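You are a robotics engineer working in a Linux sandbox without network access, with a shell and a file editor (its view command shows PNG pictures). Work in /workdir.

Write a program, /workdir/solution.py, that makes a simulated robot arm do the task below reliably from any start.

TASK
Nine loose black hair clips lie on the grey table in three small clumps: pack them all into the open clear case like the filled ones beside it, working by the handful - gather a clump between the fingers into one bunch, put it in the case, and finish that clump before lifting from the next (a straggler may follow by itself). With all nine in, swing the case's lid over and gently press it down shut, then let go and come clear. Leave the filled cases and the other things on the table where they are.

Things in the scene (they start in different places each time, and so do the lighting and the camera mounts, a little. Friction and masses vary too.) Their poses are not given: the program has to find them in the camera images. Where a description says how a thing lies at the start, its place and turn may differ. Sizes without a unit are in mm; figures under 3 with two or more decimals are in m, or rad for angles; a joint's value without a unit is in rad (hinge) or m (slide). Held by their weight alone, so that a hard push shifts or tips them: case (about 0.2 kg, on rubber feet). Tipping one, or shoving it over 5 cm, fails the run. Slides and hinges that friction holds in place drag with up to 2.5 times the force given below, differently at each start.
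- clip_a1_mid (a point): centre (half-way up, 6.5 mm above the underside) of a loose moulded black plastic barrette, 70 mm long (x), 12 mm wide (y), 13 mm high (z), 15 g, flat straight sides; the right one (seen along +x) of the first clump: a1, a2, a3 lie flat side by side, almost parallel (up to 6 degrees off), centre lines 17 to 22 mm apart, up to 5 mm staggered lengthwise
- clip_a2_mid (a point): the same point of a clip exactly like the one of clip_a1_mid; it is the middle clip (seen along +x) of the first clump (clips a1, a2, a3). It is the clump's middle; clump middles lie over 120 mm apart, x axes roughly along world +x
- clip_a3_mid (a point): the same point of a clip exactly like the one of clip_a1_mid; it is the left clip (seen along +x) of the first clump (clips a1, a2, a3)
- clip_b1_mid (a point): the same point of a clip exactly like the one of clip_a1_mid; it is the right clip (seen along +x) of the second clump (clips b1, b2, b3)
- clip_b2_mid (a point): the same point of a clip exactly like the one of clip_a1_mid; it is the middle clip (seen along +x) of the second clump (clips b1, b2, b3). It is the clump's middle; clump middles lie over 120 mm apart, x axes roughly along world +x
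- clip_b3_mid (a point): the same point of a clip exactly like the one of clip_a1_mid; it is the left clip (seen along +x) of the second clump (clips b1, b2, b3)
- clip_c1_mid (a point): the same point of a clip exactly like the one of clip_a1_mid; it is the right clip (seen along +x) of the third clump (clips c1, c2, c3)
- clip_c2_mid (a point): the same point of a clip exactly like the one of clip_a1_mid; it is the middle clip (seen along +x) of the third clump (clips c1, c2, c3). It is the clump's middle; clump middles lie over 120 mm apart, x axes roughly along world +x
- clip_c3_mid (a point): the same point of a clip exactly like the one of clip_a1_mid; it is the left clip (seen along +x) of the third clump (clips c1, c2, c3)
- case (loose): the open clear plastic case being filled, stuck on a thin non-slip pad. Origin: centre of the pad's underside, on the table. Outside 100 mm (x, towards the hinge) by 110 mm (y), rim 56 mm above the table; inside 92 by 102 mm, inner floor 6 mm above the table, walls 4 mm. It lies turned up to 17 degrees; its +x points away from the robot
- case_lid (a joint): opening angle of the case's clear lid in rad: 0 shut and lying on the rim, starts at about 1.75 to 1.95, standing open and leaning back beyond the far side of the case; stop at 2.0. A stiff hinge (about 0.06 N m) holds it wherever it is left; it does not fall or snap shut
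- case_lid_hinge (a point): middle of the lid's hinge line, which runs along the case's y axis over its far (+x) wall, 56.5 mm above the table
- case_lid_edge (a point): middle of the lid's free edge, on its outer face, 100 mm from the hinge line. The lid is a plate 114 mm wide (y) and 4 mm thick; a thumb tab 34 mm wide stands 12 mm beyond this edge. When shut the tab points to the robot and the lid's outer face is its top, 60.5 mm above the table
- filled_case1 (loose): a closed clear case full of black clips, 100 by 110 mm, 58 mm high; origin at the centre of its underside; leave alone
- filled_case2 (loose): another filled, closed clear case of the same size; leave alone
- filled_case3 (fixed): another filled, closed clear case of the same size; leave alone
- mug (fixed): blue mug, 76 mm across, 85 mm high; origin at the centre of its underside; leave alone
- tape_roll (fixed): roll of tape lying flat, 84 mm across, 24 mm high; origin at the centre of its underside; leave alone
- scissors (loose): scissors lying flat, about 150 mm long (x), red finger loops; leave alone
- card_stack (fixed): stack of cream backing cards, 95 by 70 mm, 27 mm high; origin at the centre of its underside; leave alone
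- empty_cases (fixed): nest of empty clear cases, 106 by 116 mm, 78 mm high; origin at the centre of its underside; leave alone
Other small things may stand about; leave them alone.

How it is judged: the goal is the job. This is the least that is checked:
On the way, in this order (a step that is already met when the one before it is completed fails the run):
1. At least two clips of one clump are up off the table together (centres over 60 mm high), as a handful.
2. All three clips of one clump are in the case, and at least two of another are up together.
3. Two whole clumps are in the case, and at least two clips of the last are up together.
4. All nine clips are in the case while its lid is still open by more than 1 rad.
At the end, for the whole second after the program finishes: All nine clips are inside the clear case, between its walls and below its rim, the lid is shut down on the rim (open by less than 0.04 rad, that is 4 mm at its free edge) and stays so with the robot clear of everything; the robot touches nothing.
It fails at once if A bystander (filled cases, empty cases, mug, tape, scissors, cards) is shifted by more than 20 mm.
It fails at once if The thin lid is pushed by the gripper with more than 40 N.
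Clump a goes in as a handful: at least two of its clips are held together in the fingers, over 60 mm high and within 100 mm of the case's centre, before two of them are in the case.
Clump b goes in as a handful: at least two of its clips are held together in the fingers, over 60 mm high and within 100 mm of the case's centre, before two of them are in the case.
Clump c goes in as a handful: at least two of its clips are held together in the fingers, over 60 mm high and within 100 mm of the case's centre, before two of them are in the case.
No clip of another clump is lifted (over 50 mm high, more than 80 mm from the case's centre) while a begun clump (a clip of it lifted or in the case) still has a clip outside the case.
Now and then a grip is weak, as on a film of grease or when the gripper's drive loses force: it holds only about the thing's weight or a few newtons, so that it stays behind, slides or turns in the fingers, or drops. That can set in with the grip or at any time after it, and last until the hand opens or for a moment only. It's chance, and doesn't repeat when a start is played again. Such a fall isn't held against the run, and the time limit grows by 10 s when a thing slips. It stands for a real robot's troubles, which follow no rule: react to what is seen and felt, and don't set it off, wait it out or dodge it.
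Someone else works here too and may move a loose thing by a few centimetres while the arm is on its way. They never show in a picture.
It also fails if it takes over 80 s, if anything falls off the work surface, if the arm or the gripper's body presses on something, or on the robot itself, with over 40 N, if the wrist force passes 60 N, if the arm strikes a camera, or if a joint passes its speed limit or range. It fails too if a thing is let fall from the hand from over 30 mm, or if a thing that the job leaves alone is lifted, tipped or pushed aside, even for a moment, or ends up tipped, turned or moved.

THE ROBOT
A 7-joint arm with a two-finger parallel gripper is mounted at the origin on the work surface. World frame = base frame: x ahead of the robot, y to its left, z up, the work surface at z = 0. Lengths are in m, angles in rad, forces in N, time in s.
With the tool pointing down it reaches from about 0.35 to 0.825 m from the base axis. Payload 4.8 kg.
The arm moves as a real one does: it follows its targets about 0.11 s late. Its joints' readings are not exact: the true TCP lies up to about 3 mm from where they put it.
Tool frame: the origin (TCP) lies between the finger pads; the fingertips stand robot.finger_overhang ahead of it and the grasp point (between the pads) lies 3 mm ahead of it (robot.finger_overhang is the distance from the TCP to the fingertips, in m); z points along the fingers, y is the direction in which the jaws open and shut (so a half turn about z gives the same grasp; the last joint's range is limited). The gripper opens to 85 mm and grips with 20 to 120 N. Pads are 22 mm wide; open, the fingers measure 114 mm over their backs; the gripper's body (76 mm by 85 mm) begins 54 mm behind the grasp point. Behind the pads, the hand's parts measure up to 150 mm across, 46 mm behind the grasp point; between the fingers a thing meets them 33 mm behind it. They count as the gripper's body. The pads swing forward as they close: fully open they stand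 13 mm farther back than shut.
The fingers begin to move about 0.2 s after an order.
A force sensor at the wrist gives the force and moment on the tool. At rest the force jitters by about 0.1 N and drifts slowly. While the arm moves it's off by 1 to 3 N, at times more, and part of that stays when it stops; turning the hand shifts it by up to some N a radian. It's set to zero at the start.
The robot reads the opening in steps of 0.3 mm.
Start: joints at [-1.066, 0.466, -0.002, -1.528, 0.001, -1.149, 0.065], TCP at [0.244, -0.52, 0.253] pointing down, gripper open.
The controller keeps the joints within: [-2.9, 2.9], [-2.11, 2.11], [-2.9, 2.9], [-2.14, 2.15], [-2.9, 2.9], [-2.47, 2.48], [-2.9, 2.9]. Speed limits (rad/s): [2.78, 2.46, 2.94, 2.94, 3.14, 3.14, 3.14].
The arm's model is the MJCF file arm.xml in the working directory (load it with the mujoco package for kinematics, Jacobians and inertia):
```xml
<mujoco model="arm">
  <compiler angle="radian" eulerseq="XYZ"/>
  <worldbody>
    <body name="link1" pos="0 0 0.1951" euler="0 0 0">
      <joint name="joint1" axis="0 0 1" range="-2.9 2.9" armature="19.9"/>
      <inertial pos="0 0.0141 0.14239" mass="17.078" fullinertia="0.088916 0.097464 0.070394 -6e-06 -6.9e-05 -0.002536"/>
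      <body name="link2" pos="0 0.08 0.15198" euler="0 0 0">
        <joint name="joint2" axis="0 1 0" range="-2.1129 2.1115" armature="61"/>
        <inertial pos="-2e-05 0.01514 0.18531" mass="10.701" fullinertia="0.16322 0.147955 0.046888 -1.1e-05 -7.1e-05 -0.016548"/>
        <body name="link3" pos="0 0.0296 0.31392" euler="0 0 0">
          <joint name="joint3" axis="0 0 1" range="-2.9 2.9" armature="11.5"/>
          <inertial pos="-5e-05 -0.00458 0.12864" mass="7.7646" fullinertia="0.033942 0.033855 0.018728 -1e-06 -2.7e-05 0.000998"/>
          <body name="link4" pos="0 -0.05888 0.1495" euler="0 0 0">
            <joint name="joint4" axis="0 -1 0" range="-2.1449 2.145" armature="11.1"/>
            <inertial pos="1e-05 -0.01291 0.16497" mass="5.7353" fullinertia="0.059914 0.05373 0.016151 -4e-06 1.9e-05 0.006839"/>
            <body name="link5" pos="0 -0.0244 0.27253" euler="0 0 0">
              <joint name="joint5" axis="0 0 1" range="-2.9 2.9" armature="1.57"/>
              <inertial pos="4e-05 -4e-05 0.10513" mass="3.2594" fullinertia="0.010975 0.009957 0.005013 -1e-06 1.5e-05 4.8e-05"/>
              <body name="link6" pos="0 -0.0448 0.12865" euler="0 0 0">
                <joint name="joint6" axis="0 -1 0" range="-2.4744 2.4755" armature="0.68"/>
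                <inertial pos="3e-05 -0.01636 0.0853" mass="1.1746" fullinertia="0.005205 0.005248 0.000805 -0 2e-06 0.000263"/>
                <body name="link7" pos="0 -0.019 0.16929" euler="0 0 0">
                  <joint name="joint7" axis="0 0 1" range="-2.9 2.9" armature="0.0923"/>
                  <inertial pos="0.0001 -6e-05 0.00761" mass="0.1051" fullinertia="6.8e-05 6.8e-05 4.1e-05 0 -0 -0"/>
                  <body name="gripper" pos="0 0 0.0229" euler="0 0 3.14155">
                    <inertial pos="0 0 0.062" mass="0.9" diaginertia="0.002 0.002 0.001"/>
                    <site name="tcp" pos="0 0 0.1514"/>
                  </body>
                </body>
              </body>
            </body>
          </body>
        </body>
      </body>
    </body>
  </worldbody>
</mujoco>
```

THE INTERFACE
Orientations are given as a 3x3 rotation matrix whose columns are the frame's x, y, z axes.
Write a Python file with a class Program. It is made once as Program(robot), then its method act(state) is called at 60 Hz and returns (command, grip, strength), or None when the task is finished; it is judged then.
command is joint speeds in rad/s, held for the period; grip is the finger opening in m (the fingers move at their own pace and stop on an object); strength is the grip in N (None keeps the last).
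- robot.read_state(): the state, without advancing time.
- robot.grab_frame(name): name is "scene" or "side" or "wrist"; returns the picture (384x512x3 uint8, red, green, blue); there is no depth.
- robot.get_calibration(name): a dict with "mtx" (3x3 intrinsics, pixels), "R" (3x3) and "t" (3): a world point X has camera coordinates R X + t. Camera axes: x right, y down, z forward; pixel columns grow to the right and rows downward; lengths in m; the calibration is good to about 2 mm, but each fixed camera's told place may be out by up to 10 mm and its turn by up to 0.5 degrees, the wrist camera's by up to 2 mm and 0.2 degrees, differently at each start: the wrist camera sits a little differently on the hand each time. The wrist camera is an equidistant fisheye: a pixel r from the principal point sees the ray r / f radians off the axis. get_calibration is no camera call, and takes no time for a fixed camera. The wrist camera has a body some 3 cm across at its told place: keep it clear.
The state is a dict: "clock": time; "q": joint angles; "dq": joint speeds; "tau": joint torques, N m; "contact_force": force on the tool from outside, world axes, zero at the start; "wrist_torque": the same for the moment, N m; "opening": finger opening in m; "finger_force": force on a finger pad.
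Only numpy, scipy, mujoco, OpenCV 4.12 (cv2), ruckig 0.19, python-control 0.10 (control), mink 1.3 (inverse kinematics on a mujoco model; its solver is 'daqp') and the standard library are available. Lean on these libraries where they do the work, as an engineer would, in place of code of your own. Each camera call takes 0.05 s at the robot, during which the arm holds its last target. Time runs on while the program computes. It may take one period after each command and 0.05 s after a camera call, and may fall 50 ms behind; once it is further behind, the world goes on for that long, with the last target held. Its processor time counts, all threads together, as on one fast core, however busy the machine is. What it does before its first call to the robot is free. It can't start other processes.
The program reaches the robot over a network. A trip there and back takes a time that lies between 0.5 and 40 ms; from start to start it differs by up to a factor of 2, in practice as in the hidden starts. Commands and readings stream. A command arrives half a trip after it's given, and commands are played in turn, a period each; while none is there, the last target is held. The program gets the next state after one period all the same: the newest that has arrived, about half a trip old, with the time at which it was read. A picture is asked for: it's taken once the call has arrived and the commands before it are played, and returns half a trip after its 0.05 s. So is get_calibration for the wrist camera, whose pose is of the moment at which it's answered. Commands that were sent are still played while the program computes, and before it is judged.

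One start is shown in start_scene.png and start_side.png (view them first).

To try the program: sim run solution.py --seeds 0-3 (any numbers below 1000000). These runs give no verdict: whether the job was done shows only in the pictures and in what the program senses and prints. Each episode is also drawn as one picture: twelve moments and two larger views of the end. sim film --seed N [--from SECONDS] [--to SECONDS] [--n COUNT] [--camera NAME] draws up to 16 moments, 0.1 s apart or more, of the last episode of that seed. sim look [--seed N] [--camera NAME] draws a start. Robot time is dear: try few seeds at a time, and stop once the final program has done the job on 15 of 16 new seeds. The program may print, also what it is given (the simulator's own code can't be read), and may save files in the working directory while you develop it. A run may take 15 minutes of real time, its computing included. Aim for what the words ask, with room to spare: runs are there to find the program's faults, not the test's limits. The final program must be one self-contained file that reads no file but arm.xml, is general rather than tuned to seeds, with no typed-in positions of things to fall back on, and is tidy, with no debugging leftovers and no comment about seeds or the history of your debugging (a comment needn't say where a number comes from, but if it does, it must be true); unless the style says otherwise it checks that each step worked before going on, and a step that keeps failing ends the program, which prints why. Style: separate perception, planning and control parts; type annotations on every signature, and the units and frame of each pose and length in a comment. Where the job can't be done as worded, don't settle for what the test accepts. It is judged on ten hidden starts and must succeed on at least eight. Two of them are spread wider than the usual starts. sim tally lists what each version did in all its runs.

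View /workdir/start_scene.png

View /workdir/start_side.png

```bash
cd /workdir; ls -la; sim --help; nproc; python -V
```

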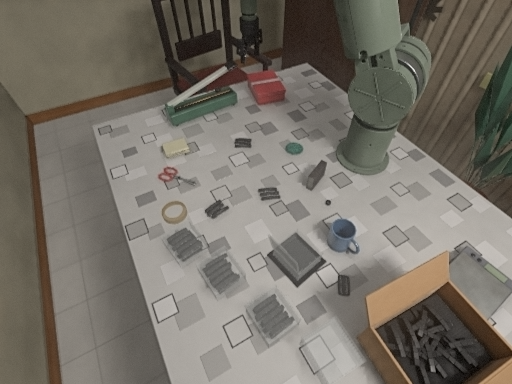

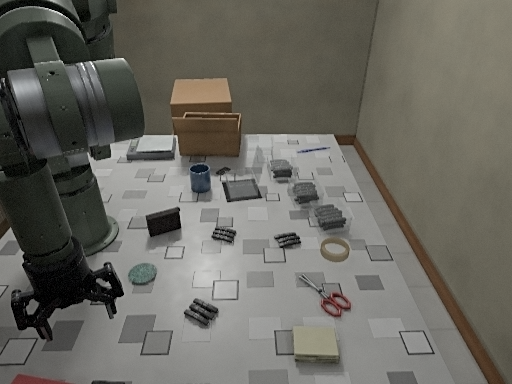

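```text
total 548
drwxr-xr-x  3 agent agent   4096 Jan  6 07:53 .
drwxr-xr-x 23 root  root    4096 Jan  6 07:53 ..
-rw-r--r--  1 agent agent   2423 Jan  1  1970 arm.xml
drwxr-xr-x  2 agent agent   4096 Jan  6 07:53 pics
-rw-r--r--  1 agent agent 276712 Jan  1  1970 start_scene.png
-rw-r--r--  1 agent agent 262821 Jan  1  1970 start_side.png
usage: sim [-h] {run,look,film,tally} ...

positional arguments:
  {run,look,film,tally}

options:
  -h, --help            show this help message and exit
4
Python 3.13.15
```

```bash
cd /workdir; sim run --help; sim look --help; sim film --help; sim tally --help; ls pics; for s in 1 2 3; do sim look --seed $s; done; sim look --seed 1 --camera wrist; pip list 2>/dev/null
```

```text
usage: sim run [-h] [--seeds SEEDS] [--film] program

positional arguments:
  program

options:
  -h, --help     show this help message and exit
  --seeds SEEDS
  --film
usage: sim look [-h] [--seed SEED] [--camera CAMERA]

options:
  -h, --help       show this help message and exit
  --seed SEED
  --camera CAMERA
usage: sim film [-h] [--seed SEED] [--from START] [--to STOP] [--n N]
                [--camera CAMERA]

options:
  -h, --help       show this help message and exit
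  --seed SEED
  --from START
  --to STOP
  --n N
  --camera CAMERA
usage: sim tally [-h] [program]

positional arguments:
  program

options:
  -h, --help  show this help message and exit
picture: /workdir/pics/look_1.png
picture: /workdir/pics/look_2.png
picture: /workdir/pics/look_3.png
picture: /workdir/pics/look_4.png
```

View /workdir/pics/look_1.png

View /workdir/pics/look_2.png

View /workdir/pics/look_3.png

View /workdir/pics/look_4.png

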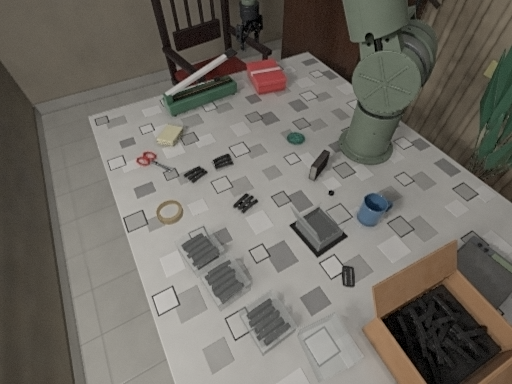

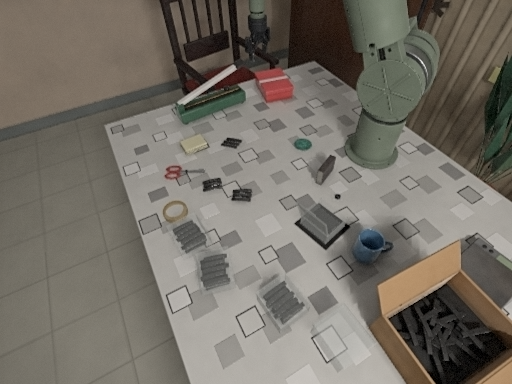

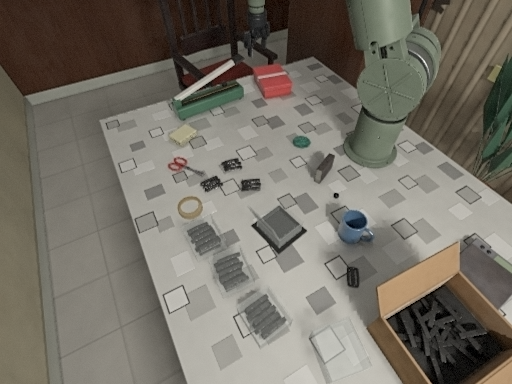

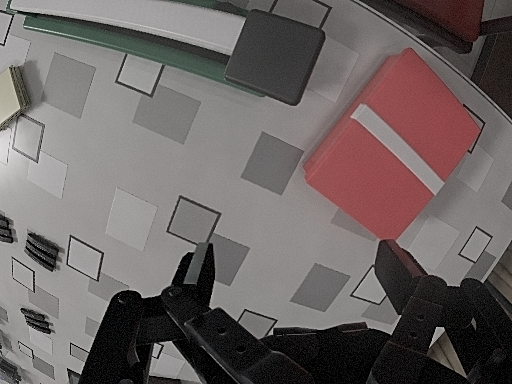

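```bash
mkdir -p /workdir/dev && cd /workdir && cat > dev/probe0.py <<'E'
import numpy as np, mujoco, time
np.set_printoptions(precision=4,suppress=True)
class Program:
    def __init__(s,robot):
        s.r=robot
        print([a for a in dir(robot) if not a.startswith('_')], robot.finger_overhang)
        st=robot.read_state(); print(st)
        m=mujoco.MjModel.from_xml_path('arm.xml'); d=mujoco.MjData(m); d.qpos[:]=st['q']; mujoco.mj_kinematics(m,d)
        p=d.site_xpos[0]; R=d.site_xmat[0].reshape(3,3); print(p,R)
        for n in ['scene','side','wrist']:
            c=robot.get_calibration(n); print(n,c); C=-np.array(c['R']).T@c['t']; print('pos',C)
        print('cam in tool',R.T@(C-p)); print(R.T@np.array(c['R']).T)
    def act(s,st): return None
E
sim run dev/probe0.py --seeds 1
```

```text
seed 1: ran (1.3 s)
  peaks (forces smoothed over 0.04 s; joint_speed as a share of its limit): {'wrist_N': 0.03, 'joint_speed': 0.0}
  printed:
    ['MotionError', 'finger_overhang', 'get_calibration', 'grab_frame', 'read_state'] 0.022
    {'clock': 0.0, 'q': array([-1.0656,  0.4662, -0.0015, -1.5282,  0.0009, -1.1487,  0.0646]), 'dq': array([-0.0013, -0.0001,  0.0016,  0.0012,  0.0008,  0.0007,  0.0006]), 'tau': array([ -0.0204, -97.0548,  -4.56  ,  27.2322,  -1.2002,  -0.0077,
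             0.0111]), 'contact_force': array([0., 0., 0.]), 'wrist_torque': array([ 0.0052, -0.012 ,  0.0035]), 'finger_force': 0.0, 'opening': 0.085466}
    [ 0.2442 -0.5201  0.2526] [[ 0.425  -0.9052 -0.0006]
     [-0.9052 -0.425   0.0014]
     [-0.0015 -0.     -1.    ]]
    scene {'mtx': array([[290.2517,   0.    , 261.3262],
           [  0.    , 290.2517, 191.1973],
           [  0.    ,   0.    ,   1.    ]]), 'R': array([[-0.8687,  0.4953,  0.0048],
           [ 0.3897,  0.6894, -0.6107],
           [-0.3058, -0.5287, -0.7918]]), 't': array([ 0.4254, -0.1954,  1.1815])}
    pos [0.807  0.5486 0.8142]
    side {'mtx': array([[366.7304,   0.    , 257.4876],
           [  0.    , 366.7304, 192.8006],
           [  0.    ,   0.    ,   1.    ]]), 'R': array([[ 0.9986, -0.0468, -0.0251],
           [-0.0464, -0.5401, -0.8403],
           [ 0.0258,  0.8403, -0.5415]]), 't': array([-0.5347,  0.1464,  1.1428])}
    pos [ 0.5113 -0.9062  0.7285]
    wrist {'mtx': array([[297.3186,   0.    , 257.8751],
           [  0.    , 297.3186, 186.0048],
           [  0.    ,   0.    ,   1.    ]]), 'R': array([[-0.9058, -0.4237, -0.0005],
           [-0.4025,  0.8601,  0.3135],
           [-0.1324,  0.2842, -0.9496]]), 't': array([0.0228, 0.5036, 0.5592])}
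    pos [ 0.2974 -0.5824  0.3731]
    cam in tool [ 0.0788 -0.0217 -0.1207]
    [[-0.0014 -0.9501 -0.312 ]
     [ 1.     -0.0012 -0.001 ]
     [ 0.0006 -0.312   0.9501]]
1 run
```

```bash
cd /workdir && cat > dev/k.py <<'E'
import numpy as np, mujoco, mink, time, cv2
np.set_printoptions(precision=3,suppress=True,linewidth=150)
K=np.array([[290.25,0,261.3],[0,290.25,191.2],[0,0,1]]);R=np.array([[-0.8687,0.4953,0.0048],[0.3897,0.6894,-0.6107],[-0.3058,-0.5287,-0.7918]]);t=np.array([0.4254,-0.1954,1.1815])
C=-R.T@t
for n,p in dict(a=(195,173),b=(223,161),c=(246,203),case=(318,235),mug=(368,220),tape=(170,215),f1=(203,255),f3=(268,330),blk=(318,173),sc=(150,160),card=(170,138),thing=(348,278),box=(400,340)).items():
    d=R.T@np.linalg.solve(K,[*p,1]); print(n,C-d*C[2]/d[2])
m=mujoco.MjModel.from_xml_path('arm.xml'); d=mujoco.MjData(m)
from scipy.spatial.transform import Rotation as Ro
def ik(p,yaw,q3,q):
    q=q.copy(); q[2]=q3
    Rt=np.array([[np.cos(yaw),np.sin(yaw),0],[np.sin(yaw),-np.cos(yaw),0],[0,0,-1]])
    for i in range(200):
        d.qpos[:]=q; mujoco.mj_kinematics(m,d); mujoco.mj_comPos(m,d)
        e=np.r_[p-d.site_xpos[0],Ro.from_matrix(Rt@d.site_xmat[0].reshape(3,3).T).as_rotvec()]
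        J=np.zeros((6,7)); mujoco.mj_jacSite(m,d,J[:3],J[3:],0); J[:,2]=0
        s=np.linalg.pinv(J)@e; q+=s*min(1,.2/abs(s).max())
    return q,np.linalg.norm(e),d.xpos[4].copy()
q0=np.array([0,.466,0,-1.528,0,-1.149,0])
for q3 in [0,-.4,-.6,-.8,.6]:
  print(q3)
  for p in [(.4,-.1,.03),(.4,.1,.03),(.5,.13,.03),(.6,.13,.03),(.7,-.2,.03),(.5,.13,.3),(.65,.1,.25)]:
    print(p,*ik(np.array(p),0,q3,q0))
E
python dev/k.py
```

```text
a [ 0.665 -0.19   0.   ]
b [ 0.548 -0.195  0.   ]
c [0.564 0.024 0.   ]
case [0.423 0.246 0.   ]
mug [ 0.246  0.282 -0.   ]
tape [ 0.806 -0.058  0.   ]
f1 [0.767 0.13  0.   ]
f3 [0.702 0.408 0.   ]
blk [0.266 0.035 0.   ]
sc [ 0.791 -0.338  0.   ]
card [ 0.683 -0.42   0.   ]
thing [0.432 0.403 0.   ]
box [0.422 0.594 0.   ]
0
(0.4, -0.1, 0.03) [-0.154  0.56  -0.    -2.159  0.    -0.422 -0.154] 2.1184754550608837e-16 [0.251 0.012 0.74 ]
(0.4, 0.1, 0.03) [ 0.336  0.56  -0.    -2.159  0.    -0.422  0.336] 3.8317360846251607e-16 [0.216 0.129 0.74 ]
(0.5, 0.13, 0.03) [ 0.327  0.682  0.    -1.87   0.    -0.59   0.327] 1.680935673607926e-16 [0.26  0.142 0.707]
(0.6, 0.13, 0.03) [ 0.274  0.815 -0.    -1.569  0.    -0.758  0.274] 3.1115587812625386e-17 [0.311 0.14  0.665]
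(0.7, -0.2, 0.03) [-0.227  1.008  0.    -1.145 -0.    -0.988 -0.227] 1.5033401517977675e-16 [ 0.393 -0.039  0.594]
(0.5, 0.13, 0.3) [ 0.327  0.31   0.    -1.631 -0.    -1.201  0.327] 1.7773706963006409e-16 [0.117 0.093 0.788]
(0.65, 0.1, 0.25) [ 0.21   0.637  0.    -1.253  0.    -1.251  0.21 ] 3.524594958937953e-16 [0.259 0.107 0.72 ]
-0.4
(0.4, -0.1, 0.03) [ 0.142  0.714 -0.4   -1.992  0.523 -0.536 -0.628] 3.9473148763895054e-16 [0.276 0.095 0.712]
(0.4, 0.1, 0.03) [ 0.632  0.714 -0.4   -1.992  0.523 -0.536 -0.138] 7.324901622486e-16 [0.198 0.214 0.712]
(0.5, 0.13, 0.03) [ 0.595  0.834 -0.4   -1.712  0.469 -0.692 -0.054] 3.291198448215367e-16 [0.24  0.23  0.675]
(0.6, 0.13, 0.03) [ 0.505  0.963 -0.4   -1.417  0.44  -0.85  -0.033] 1.4471922313301057e-16 [0.295 0.226 0.631]
(0.7, -0.2, 0.03) [-0.06   1.146 -0.4   -1.     0.417 -1.066 -0.443] 1.8412373815264145e-16 [0.415 0.031 0.559]
(0.5, 0.13, 0.3) [ 0.613  0.437 -0.4   -1.518  0.176 -1.222  0.186] 2.618555935003053e-16 [0.112 0.146 0.777]
(0.65, 0.1, 0.25) [ 0.41   0.771 -0.4   -1.126  0.286 -1.297  0.037] 1.451180865758621e-16 [0.259 0.173 0.695]
-0.6
(0.4, -0.1, 0.03) [ 0.263  0.825 -0.6   -1.925  0.772 -0.637 -0.835] 3.290799830154396e-16 [0.291 0.142 0.686]
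(0.4, 0.1, 0.03) [ 0.753  0.825 -0.6   -1.925  0.772 -0.637 -0.345] 2.224896523390773e-16 [0.19  0.262 0.686]
(0.5, 0.13, 0.03) [ 0.702  0.941 -0.6   -1.646  0.704 -0.782 -0.224] 2.5314548072240855e-16 [0.232 0.276 0.647]
(0.6, 0.13, 0.03) [ 0.591  1.062 -0.6   -1.355  0.664 -0.928 -0.168] 4.0532337594686396e-16 [0.288 0.267 0.602]
(0.7, -0.2, 0.03) [-0.004  1.229 -0.6   -0.941  0.631 -1.125 -0.534] 6.210560132537168e-17 [0.426 0.059 0.534]
(0.5, 0.13, 0.3) [ 0.728  0.524 -0.6   -1.465  0.303 -1.246  0.094] 1.538875036192271e-16 [0.111 0.181 0.765]
(0.65, 0.1, 0.25) [ 0.482  0.855 -0.6   -1.07   0.453 -1.337 -0.052] 2.9830043137879876e-16 [0.262 0.206 0.676]
-0.8
(0.4, -0.1, 0.03) [ 0.363  0.963 -0.8   -1.872  1.003 -0.773 -1.011] 4.704355883274515e-16 [0.309 0.191 0.646]
(0.4, 0.1, 0.03) [ 0.853  0.963 -0.8   -1.872  1.003 -0.773 -0.521] 2.657737501665568e-16 [0.183 0.314 0.646]
(0.5, 0.13, 0.03) [ 0.786  1.068 -0.8   -1.594  0.931 -0.9   -0.37 ] 2.1076513770668462e-16 [0.224 0.321 0.608]
(0.6, 0.13, 0.03) [ 0.657  1.174 -0.8   -1.304  0.884 -1.026 -0.285] 2.4078138477910395e-16 [0.284 0.305 0.565]
(0.7, -0.2, 0.03) [ 0.034  1.316 -0.8   -0.895  0.843 -1.193 -0.612] 3.256581597754351e-16 [0.435 0.084 0.505]
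(0.5, 0.13, 0.3) [ 0.818  0.63  -0.8   -1.418  0.456 -1.285 -0.014] 4.572279040363529e-16 [0.113 0.221 0.746]
(0.65, 0.1, 0.25) [ 0.533  0.948 -0.8   -1.024  0.634 -1.39  -0.139] 4.443228716208767e-16 [0.268 0.238 0.652]
0.6
(0.4, -0.1, 0.03) [-0.667  0.471  0.6   -2.4   -0.666 -0.428  0.501] 1.1503248454220362e-16 [ 0.226 -0.101  0.745]
(0.4, 0.1, 0.03) [-0.177  0.471  0.6   -2.4   -0.666 -0.428  0.991] 3.9830604623208253e-16 [0.247 0.018 0.745]
(0.5, 0.13, 0.03) [-0.149  0.601  0.6   -2.103 -0.593 -0.608  0.87 ] 3.5794926104190797e-16 [0.295 0.018 0.711]
(0.6, 0.13, 0.03) [-0.156  0.737  0.6   -1.803 -0.57  -0.781  0.74 ] 2.2836008257975937e-18 [0.342 0.008 0.668]
(0.7, -0.2, 0.03) [-0.579  0.924  0.6   -1.385 -0.563 -1.005  0.139] 2.901308455865715e-16 [ 0.36  -0.162  0.6  ]
(0.5, 0.13, 0.3) [-0.165  0.191  0.6   -1.796 -0.116 -1.189  0.47 ] 2.897857681158532e-16 [0.129 0.04  0.796]
(0.65, 0.1, 0.25) [-0.179  0.537  0.6   -1.453 -0.309 -1.247  0.454] 3.695316601994836e-16 [0.272 0.013 0.728]
```

```bash
cd /workdir && mkdir -p data && cat > dev/core.py <<'E'
from __future__ import annotations

from collections.abc import Callable, Generator
from dataclasses import dataclass
from typing import Any

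import cv2
import mink
import mujoco
import numpy as np
import ruckig
from scipy.spatial.transform import Rotation, Slerp

DT = 1 / 60
Q_LIMIT = np.array([2.9, 2.11, 2.9, 2.14, 2.9, 2.47, 2.9])
V_LIMIT = np.array([2.78, 2.46, 2.94, 2.94, 3.14, 3.14, 3.14])

def down(yaw, lean=0.0):
    c, s = np.cos(yaw), np.sin(yaw)
    return np.array([[c, s, 0], [s, -c, 0], [0, 0, -1.0]]) @ Rotation.from_euler('y', lean).as_matrix()

class Kin:
    def __init__(self):
        self.model = mujoco.MjModel.from_xml_path("arm.xml")
        self.cfg = mink.Configuration(self.model)
        self.frame = mink.FrameTask("tcp", "site", 1.0, 0.3)
        self.limits = [mink.ConfigurationLimit(self.model, min_distance_from_limits=0.06)]
    def fk(self, q):
        self.cfg.update(q)
        d = self.cfg.data
        return d.site_xpos[0].copy(), d.site_xmat[0].reshape(3, 3).copy()
    def ik(self, p, R, q, n=40):
        self.cfg.update(q)
        self.frame.set_target(mink.SE3.from_rotation_and_translation(mink.SO3.from_matrix(R), p))
        for i in range(n):
            v = mink.solve_ik(self.cfg, [self.frame], 1.0, 'daqp', damping=1e-6, limits=self.limits)
            m=abs(v).max()
            self.cfg.integrate_inplace(v, min(1,.3/max(m,1e-9)))
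            if m<1e-5: break
        return self.cfg.q.copy()
E
cat > dev/probe1.py <<'E'
import pickle, time
class Program:
    def __init__(s,robot):
        s.k=Kin(); s.r=robot; s.st=robot.read_state(); s.q=np.array(s.st['q']); s.g=0.085; s.gen=s.main(); s.log=[]
    def act(s,st):
        s.st=st
        v=next(s.gen,None)
        if v is None:
            pickle.dump(s.log,open('data/p1_%d.pkl'%int(time.time()),'wb')); return None
        s.q=s.q+v*DT
        return v,s.g,None
    def wait(s,t):
        for i in range(int(t*60)): yield np.zeros(7)
    def go(s,p,yaw,lean=0):
        seed=np.array([np.arctan2(p[1],p[0]),.5,0,-1.6,0,-1.0,0]); seed[6]=np.clip(seed[0]-yaw,-2.8,2.8)
        t=time.process_time();qg=s.k.ik(np.array(p),down(yaw,lean),seed); print(qg.round(2),time.process_time()-t)
        i=ruckig.InputParameter(7); i.current_position=s.q; i.target_position=qg; i.max_velocity=V_LIMIT*.6; i.max_acceleration=[3]*4+[6]*3; i.max_jerk=[20]*7
        tr=ruckig.Trajectory(7); ruckig.Ruckig(7).calculate(i,tr)
        for n in range(1,int(tr.duration*60)+2):
            yield (np.array(tr.at_time(n*DT)[0])-s.q)/DT
        for j in range(5):
            yield from s.wait(.1); print('   ',abs(s.st['q']-s.q).max().round(5),end='')
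        print(s.st['clock'],s.st['contact_force'].round(2))
    def shot(s,names=('wrist',)):
        for n in names:
            im=s.r.grab_frame(n); c=s.r.get_calibration(n); p,R=s.k.fk(s.st['q'])
            s.log.append(dict(name=n,im=im,cal=c,q=s.st['q'],p=p,R=R,opening=s.st['opening']))
            if n=='wrist': print('cam in tool',(R.T@(-c['R'].T@c['t']-p)).round(4), Rotation.from_matrix(R.T@c['R'].T).as_rotvec().round(4))
    def main(s):
        s.shot(('scene','side'))
        for p,yaw,lean,g in [((.52,-.12,.30),0,.3,.085),((.45,.2,.30),0,.3,.085),((.564,.024,.12),0,0,.085),((.564,.024,.06),0,0,.07),((.423,.246,.25),0,0,.036),((.423,.246,.25),np.pi,0,.036),((.41,.246,.13),np.pi,0,.036),((.41,.246,.25),np.pi,0,0.0)]:
            s.g=g
            yield from s.go(p,yaw,lean); s.shot()
            if p[2]==.13: s.shot(('scene','side'))
E
cat dev/core.py dev/probe1.py > dev/run.py; sim run dev/run.py --seeds 1; ls data pics
```

```text
seed 1: ran (15.02 s)
  peaks (forces smoothed over 0.04 s; joint_speed as a share of its limit): {'wrist_N': 2.38, 'joint_speed': 0.6}
  printed:
    [-0.15  0.17 -0.05 -1.84  0.09 -0.84 -0.25] 0.0
        0.0108    0.00797    0.00254    0.00126    0.002091.8667 [-0.19  1.42  0.59]
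    cam in tool [ 0.0788 -0.0217 -0.1207] [-0.2484 -0.2497  1.5577]
    [ 0.75  0.13 -0.15 -1.94 -0.2  -0.83  0.72] 0.0010947089999999715
        0.0039    0.00245    0.00145    0.00105    0.001043.6917 [0.17 1.57 0.08]
    cam in tool [ 0.0789 -0.0217 -0.1207] [-0.2485 -0.2496  1.5577]
    [ 0.11  0.6   0.   -1.69 -0.   -0.85  0.11] 0.0
        0.00902    0.00261    0.00848    0.01072    0.010715.3417 [0.31 1.29 0.04]
    cam in tool [ 0.079  -0.0218 -0.1208] [-0.2481 -0.2495  1.5578]
    [ 0.11  0.69  0.   -1.72 -0.   -0.73  0.11] 0.0
        0.00708    0.0049    0.00258    0.00273    0.00346.4833 [ 0.68  1.39 -0.17]
    cam in tool [ 0.0785 -0.0215 -0.1204] [-0.249  -0.2502  1.558 ]
    [ 0.64  0.31 -0.04 -1.77  0.01 -1.06  0.59] 0.0012415799999999644
        0.01532    0.00465    0.0052    0.00768    0.007638.05 [ 0.52  1.39 -0.1 ]
    cam in tool [ 0.0788 -0.0217 -0.1209] [-0.248  -0.2498  1.5577]
    [ 0.64  0.31 -0.04 -1.77  0.01 -1.06 -2.55] 0.0
        0.00227    0.00131    0.00131    0.00131    0.0013110.8833 [-1.5   0.94  0.06]
    cam in tool [ 0.0788 -0.0217 -0.1207] [-0.2485 -0.2497  1.5577]
    [ 0.66  0.46 -0.05 -1.92  0.03 -0.76 -2.55] 0.0
        0.00496    0.00367    0.00125    0.00165    0.002312.225 [-1.76  0.85  0.18]
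    cam in tool [ 0.0788 -0.0217 -0.1206] [-0.2486 -0.2497  1.5576]
    [ 0.66  0.29 -0.05 -1.8   0.02 -1.05 -2.54] 0.0
        0.01163    0.00718    0.00176    0.00276    0.0031613.6583 [-1.54  0.89  0.05]
    cam in tool [ 0.0788 -0.0218 -0.1207] [-0.2483 -0.2498  1.5576]
seed 1 drawn, picture: /workdir/pics/film_2_1.png
1 run
data:
p1_1799222198.pkl

pics:
film_2_1.png
look_1.png
look_2.png
look_3.png
look_4.png
```

```bash
cd /workdir && cat > dev/v.py <<'E'
import pickle,glob,cv2,numpy as np
L=pickle.load(open(sorted(glob.glob('data/p1_*'))[-1],'rb'))
W=[cv2.resize(l['im'][...,::-1],None,fx=1.9,fy=1.9,interpolation=cv2.INTER_CUBIC) for l in L if l['name']=='wrist']
for k in range(2): cv2.imwrite(f'pics/v{k}.png',np.vstack([np.hstack(W[4*k:4*k+2]),np.hstack(W[4*k+2:4*k+4])]))
E
python dev/v.py
```

View /workdir/pics/v0.png

View /workdir/pics/v1.png

View /workdir/pics/film_2_1.png

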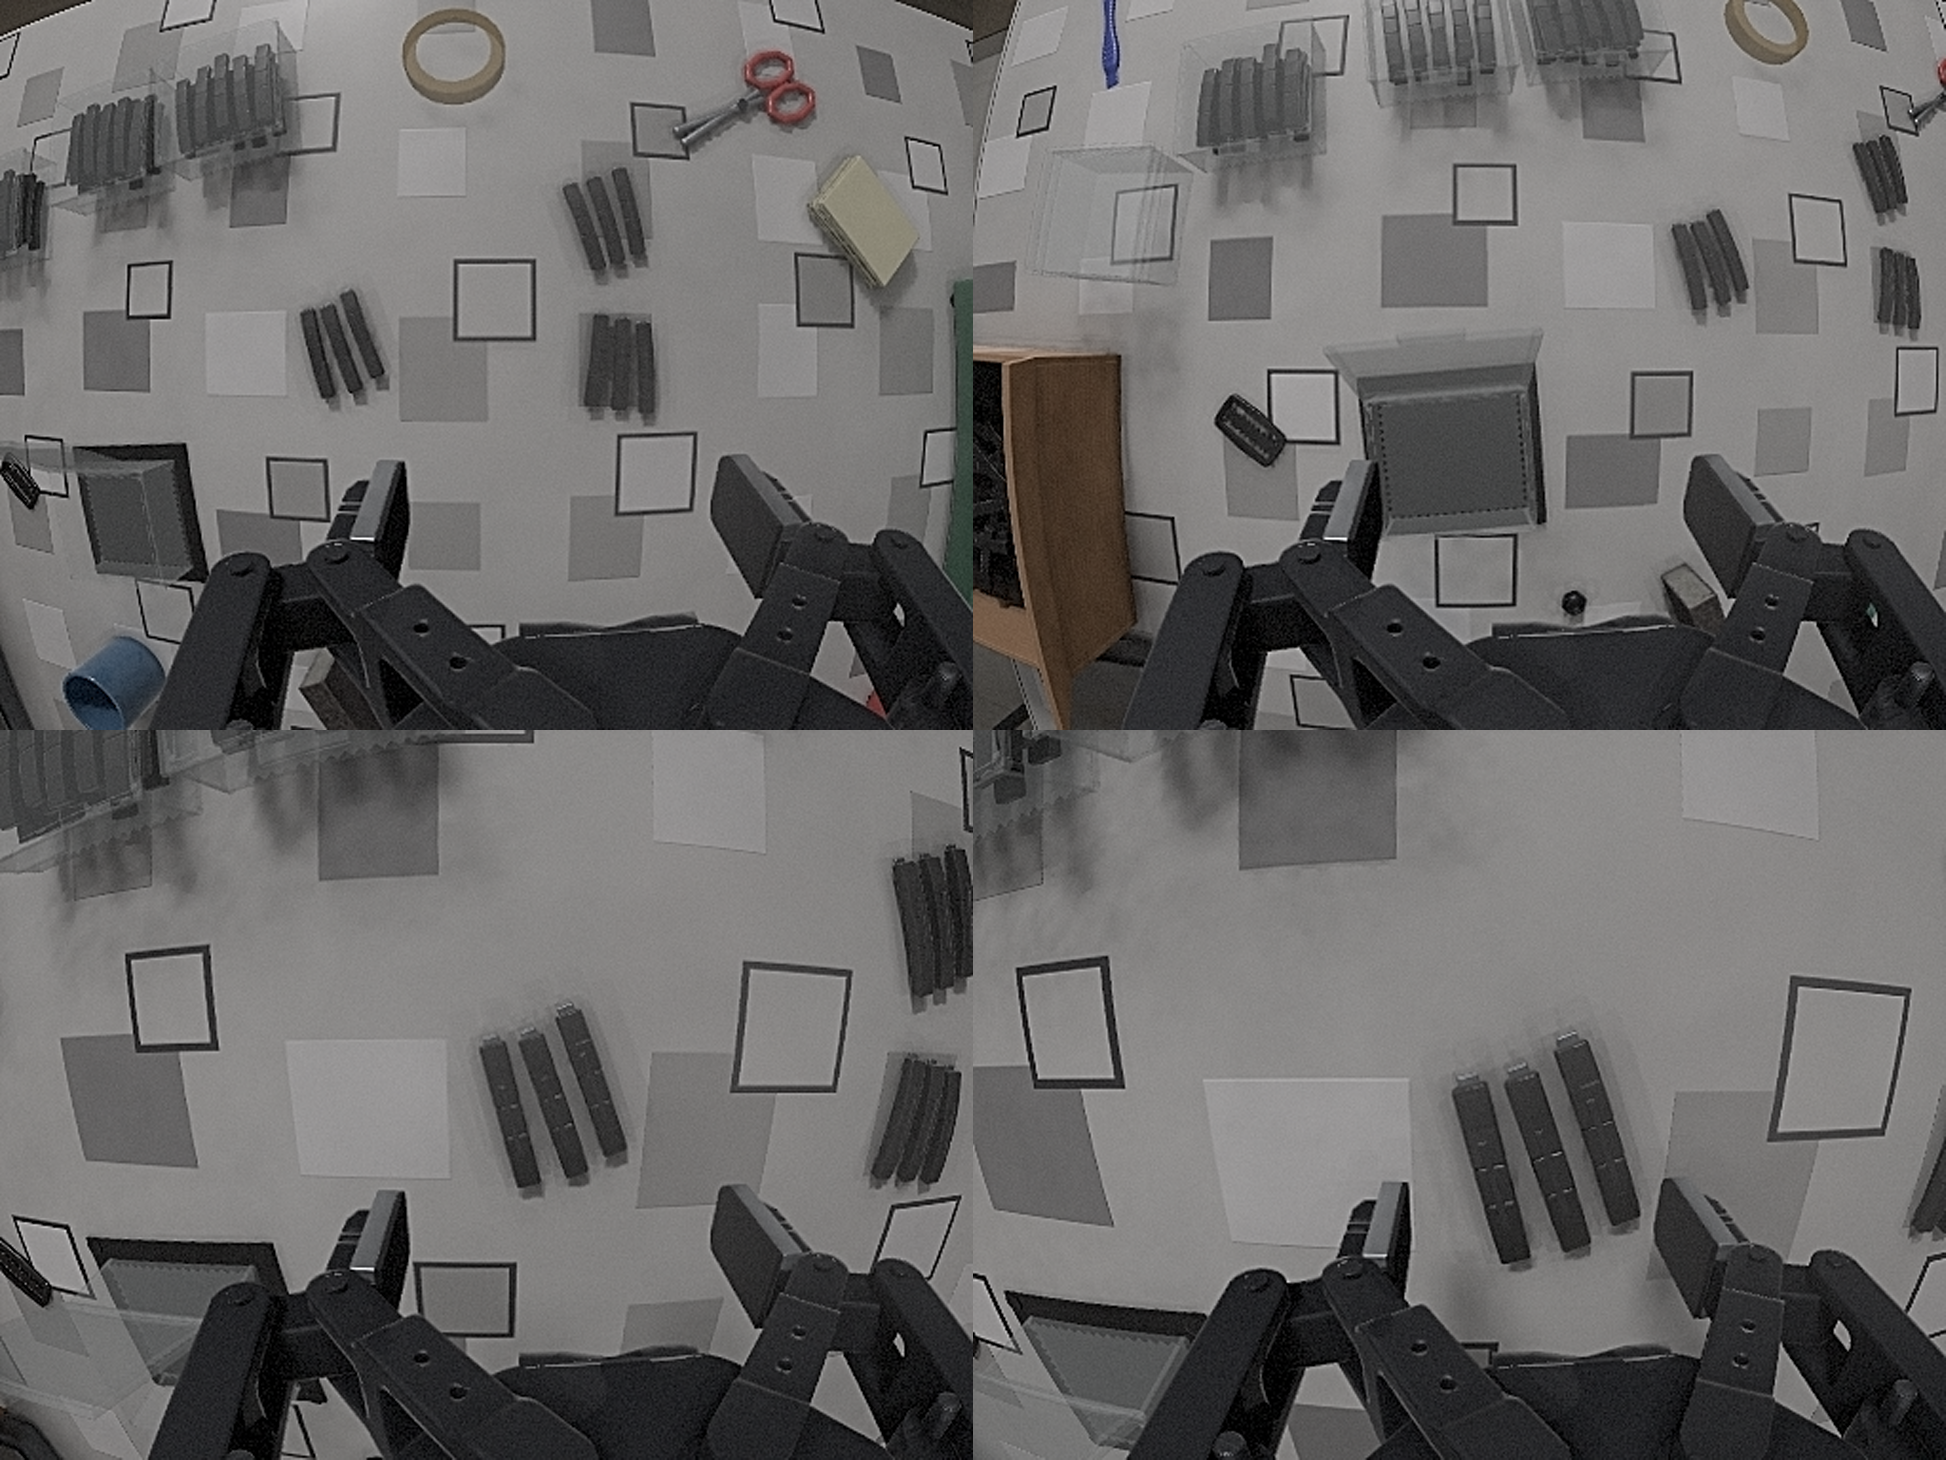

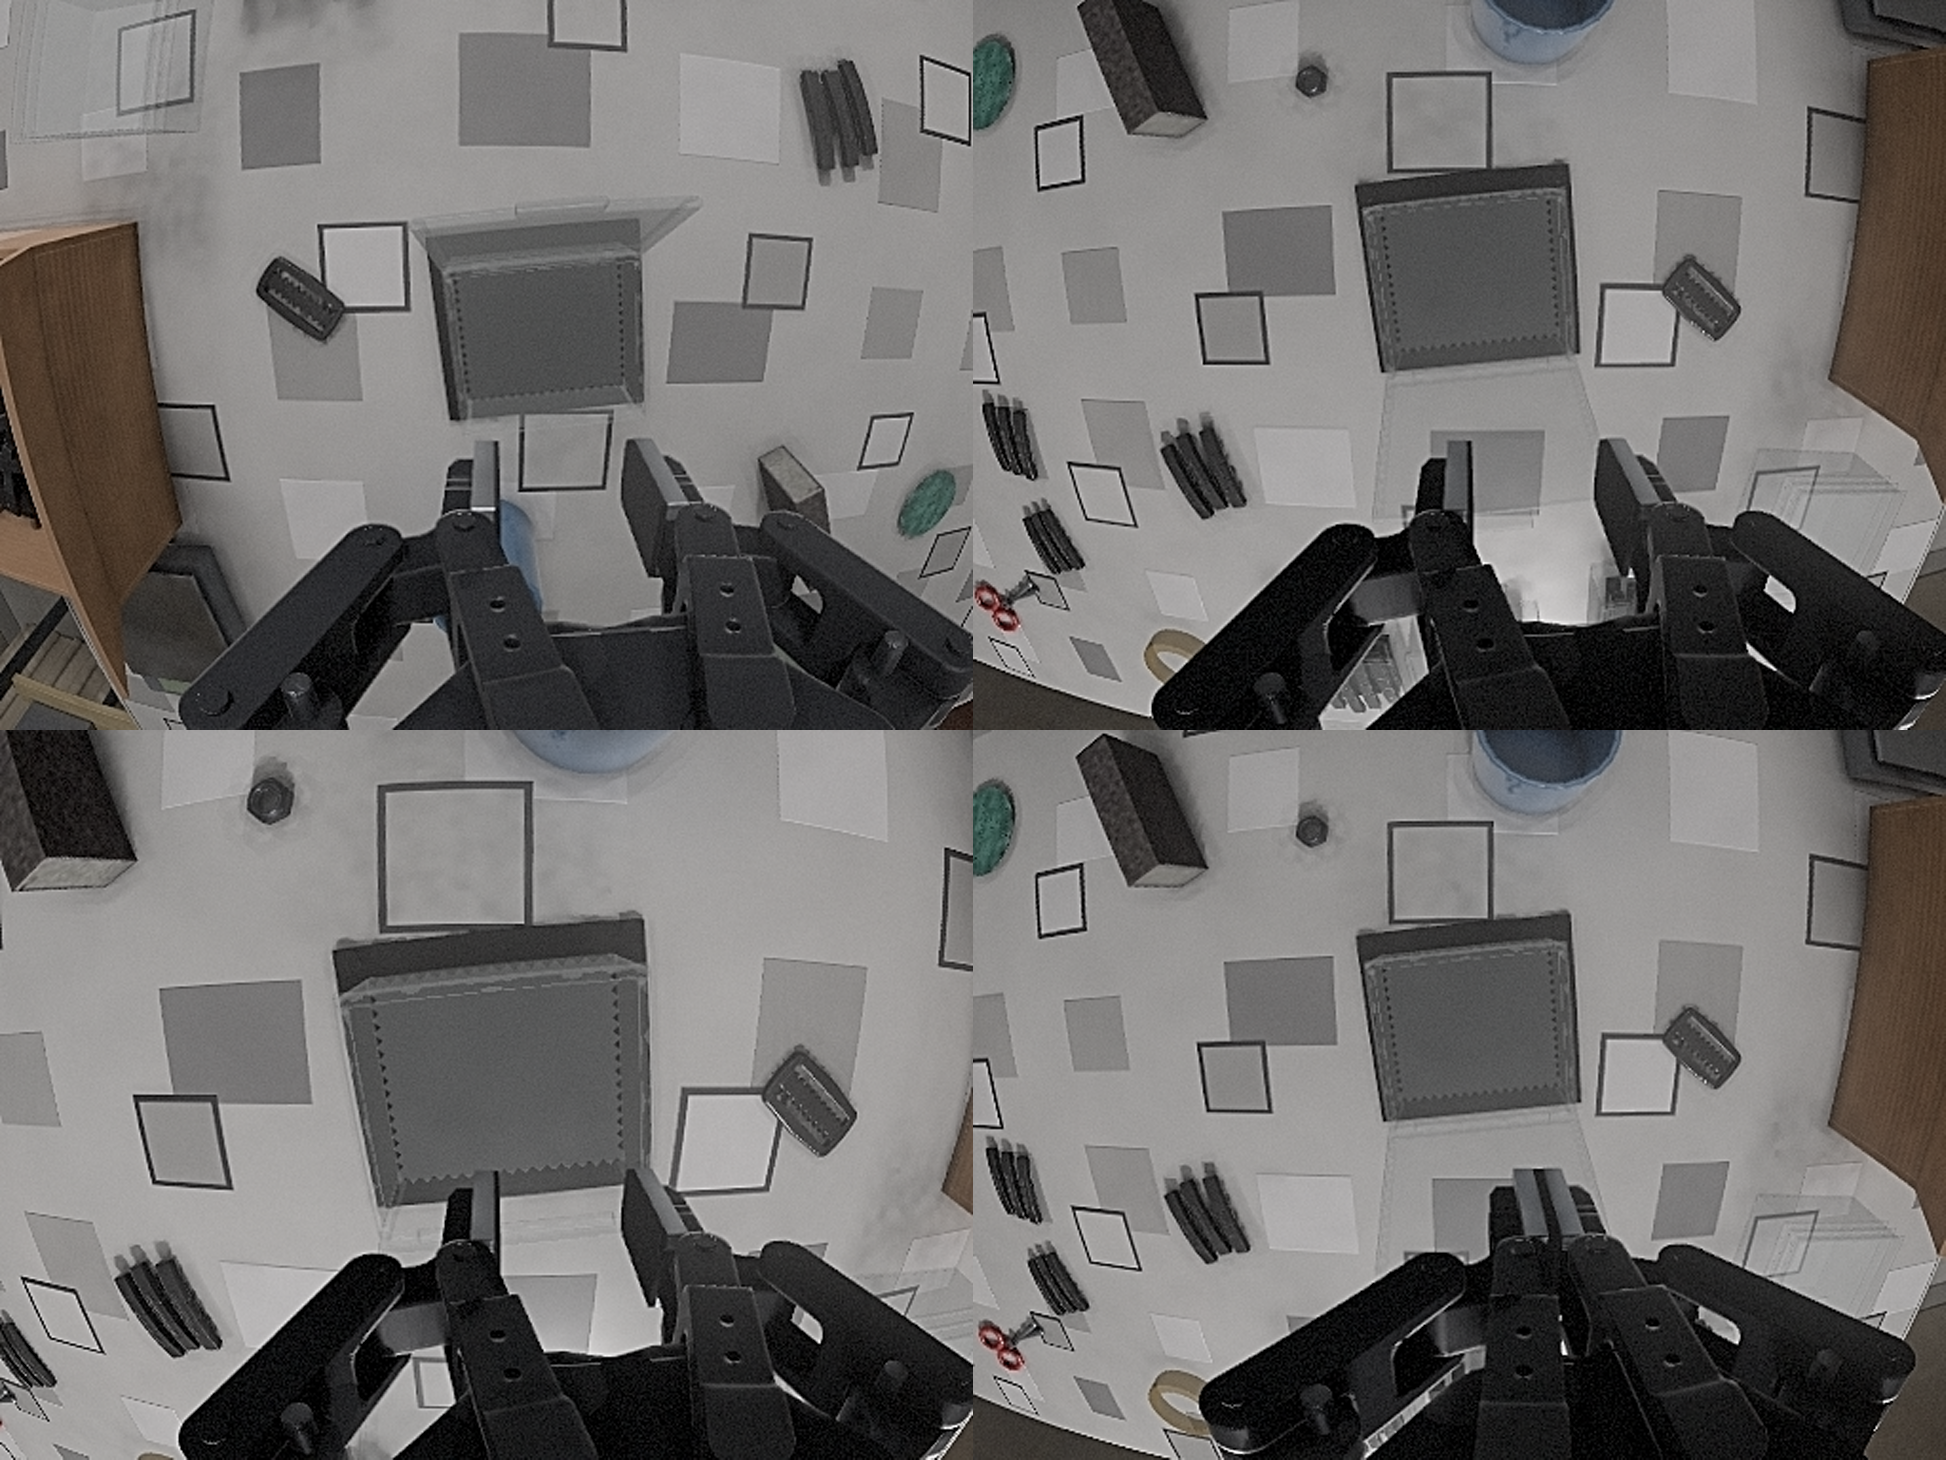

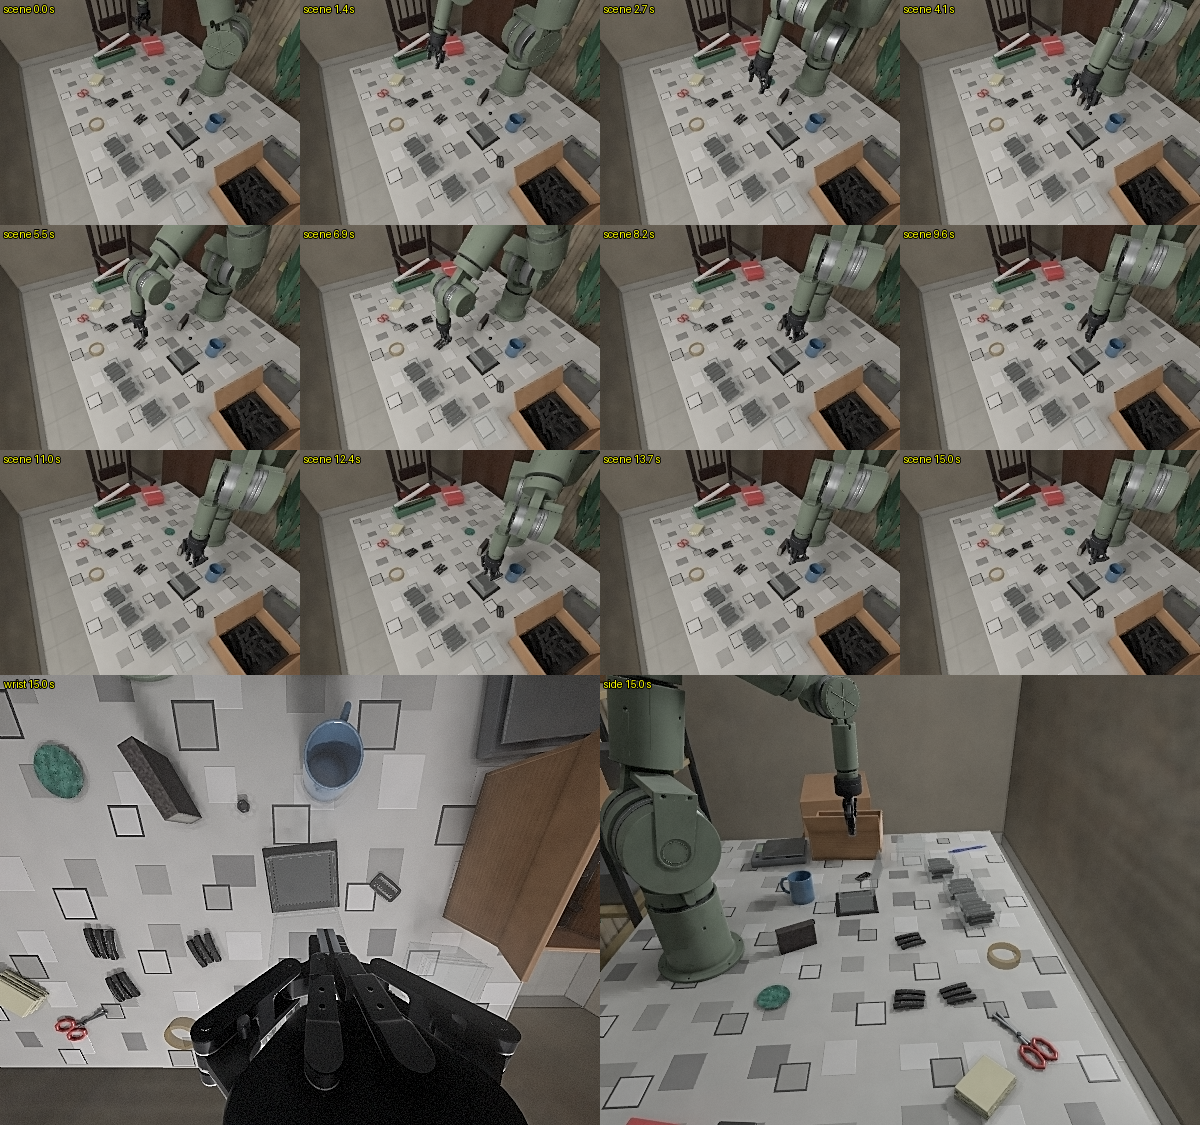

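```bash
cd /workdir && cat > dev/rect.py <<'E'
import pickle,glob,cv2,numpy as np
def proj(l,P):
    c=l['cal']; X=P@c['R'].T+c['t']; K=c['mtx']
    if l['name']=='wrist':
        r=np.hypot(X[...,0],X[...,1]); s=np.arctan2(r,X[...,2])/np.maximum(r,1e-9)
    else: s=1/X[...,2]
    return np.stack([K[0,0]*s*X[...,0]+K[0,2],K[1,1]*s*X[...,1]+K[1,2]],-1)
def top(l,cx,cy,h,z,res):
    a=np.arange(-h,h,res); P=np.stack([*np.meshgrid(cx-a,cy-a,indexing='ij'),np.full((len(a),)*2,z)],-1)
    uv=proj(l,P).astype(np.float32)
    return cv2.remap(l['im'][...,::-1].copy(),uv[...,0],uv[...,1],cv2.INTER_CUBIC)
if __name__=='__main__':
    L=pickle.load(open(sorted(glob.glob('data/p1_*'))[-1],'rb'))
    W=[l for l in L if l['name']=='wrist']
    A=[top(l,.423,.246,.1,.002,.0004) for l in [W[1],W[4],W[5],W[6],L[0],L[1]]]
    B=[top(l,.564,.024,.05,.012,.0002) for l in [W[0],W[2],W[3]]]
    I=np.vstack([np.hstack(A[:3]),np.hstack(A[3:]),np.hstack(B)]); I=cv2.convertScaleAbs(I,alpha=1.6)
    I[::125,::4]=(0,255,255); I[::4,::125]=(0,255,255)
    cv2.imwrite('pics/v0.png',I)
E
python dev/rect.py
```

View /workdir/pics/v0.png

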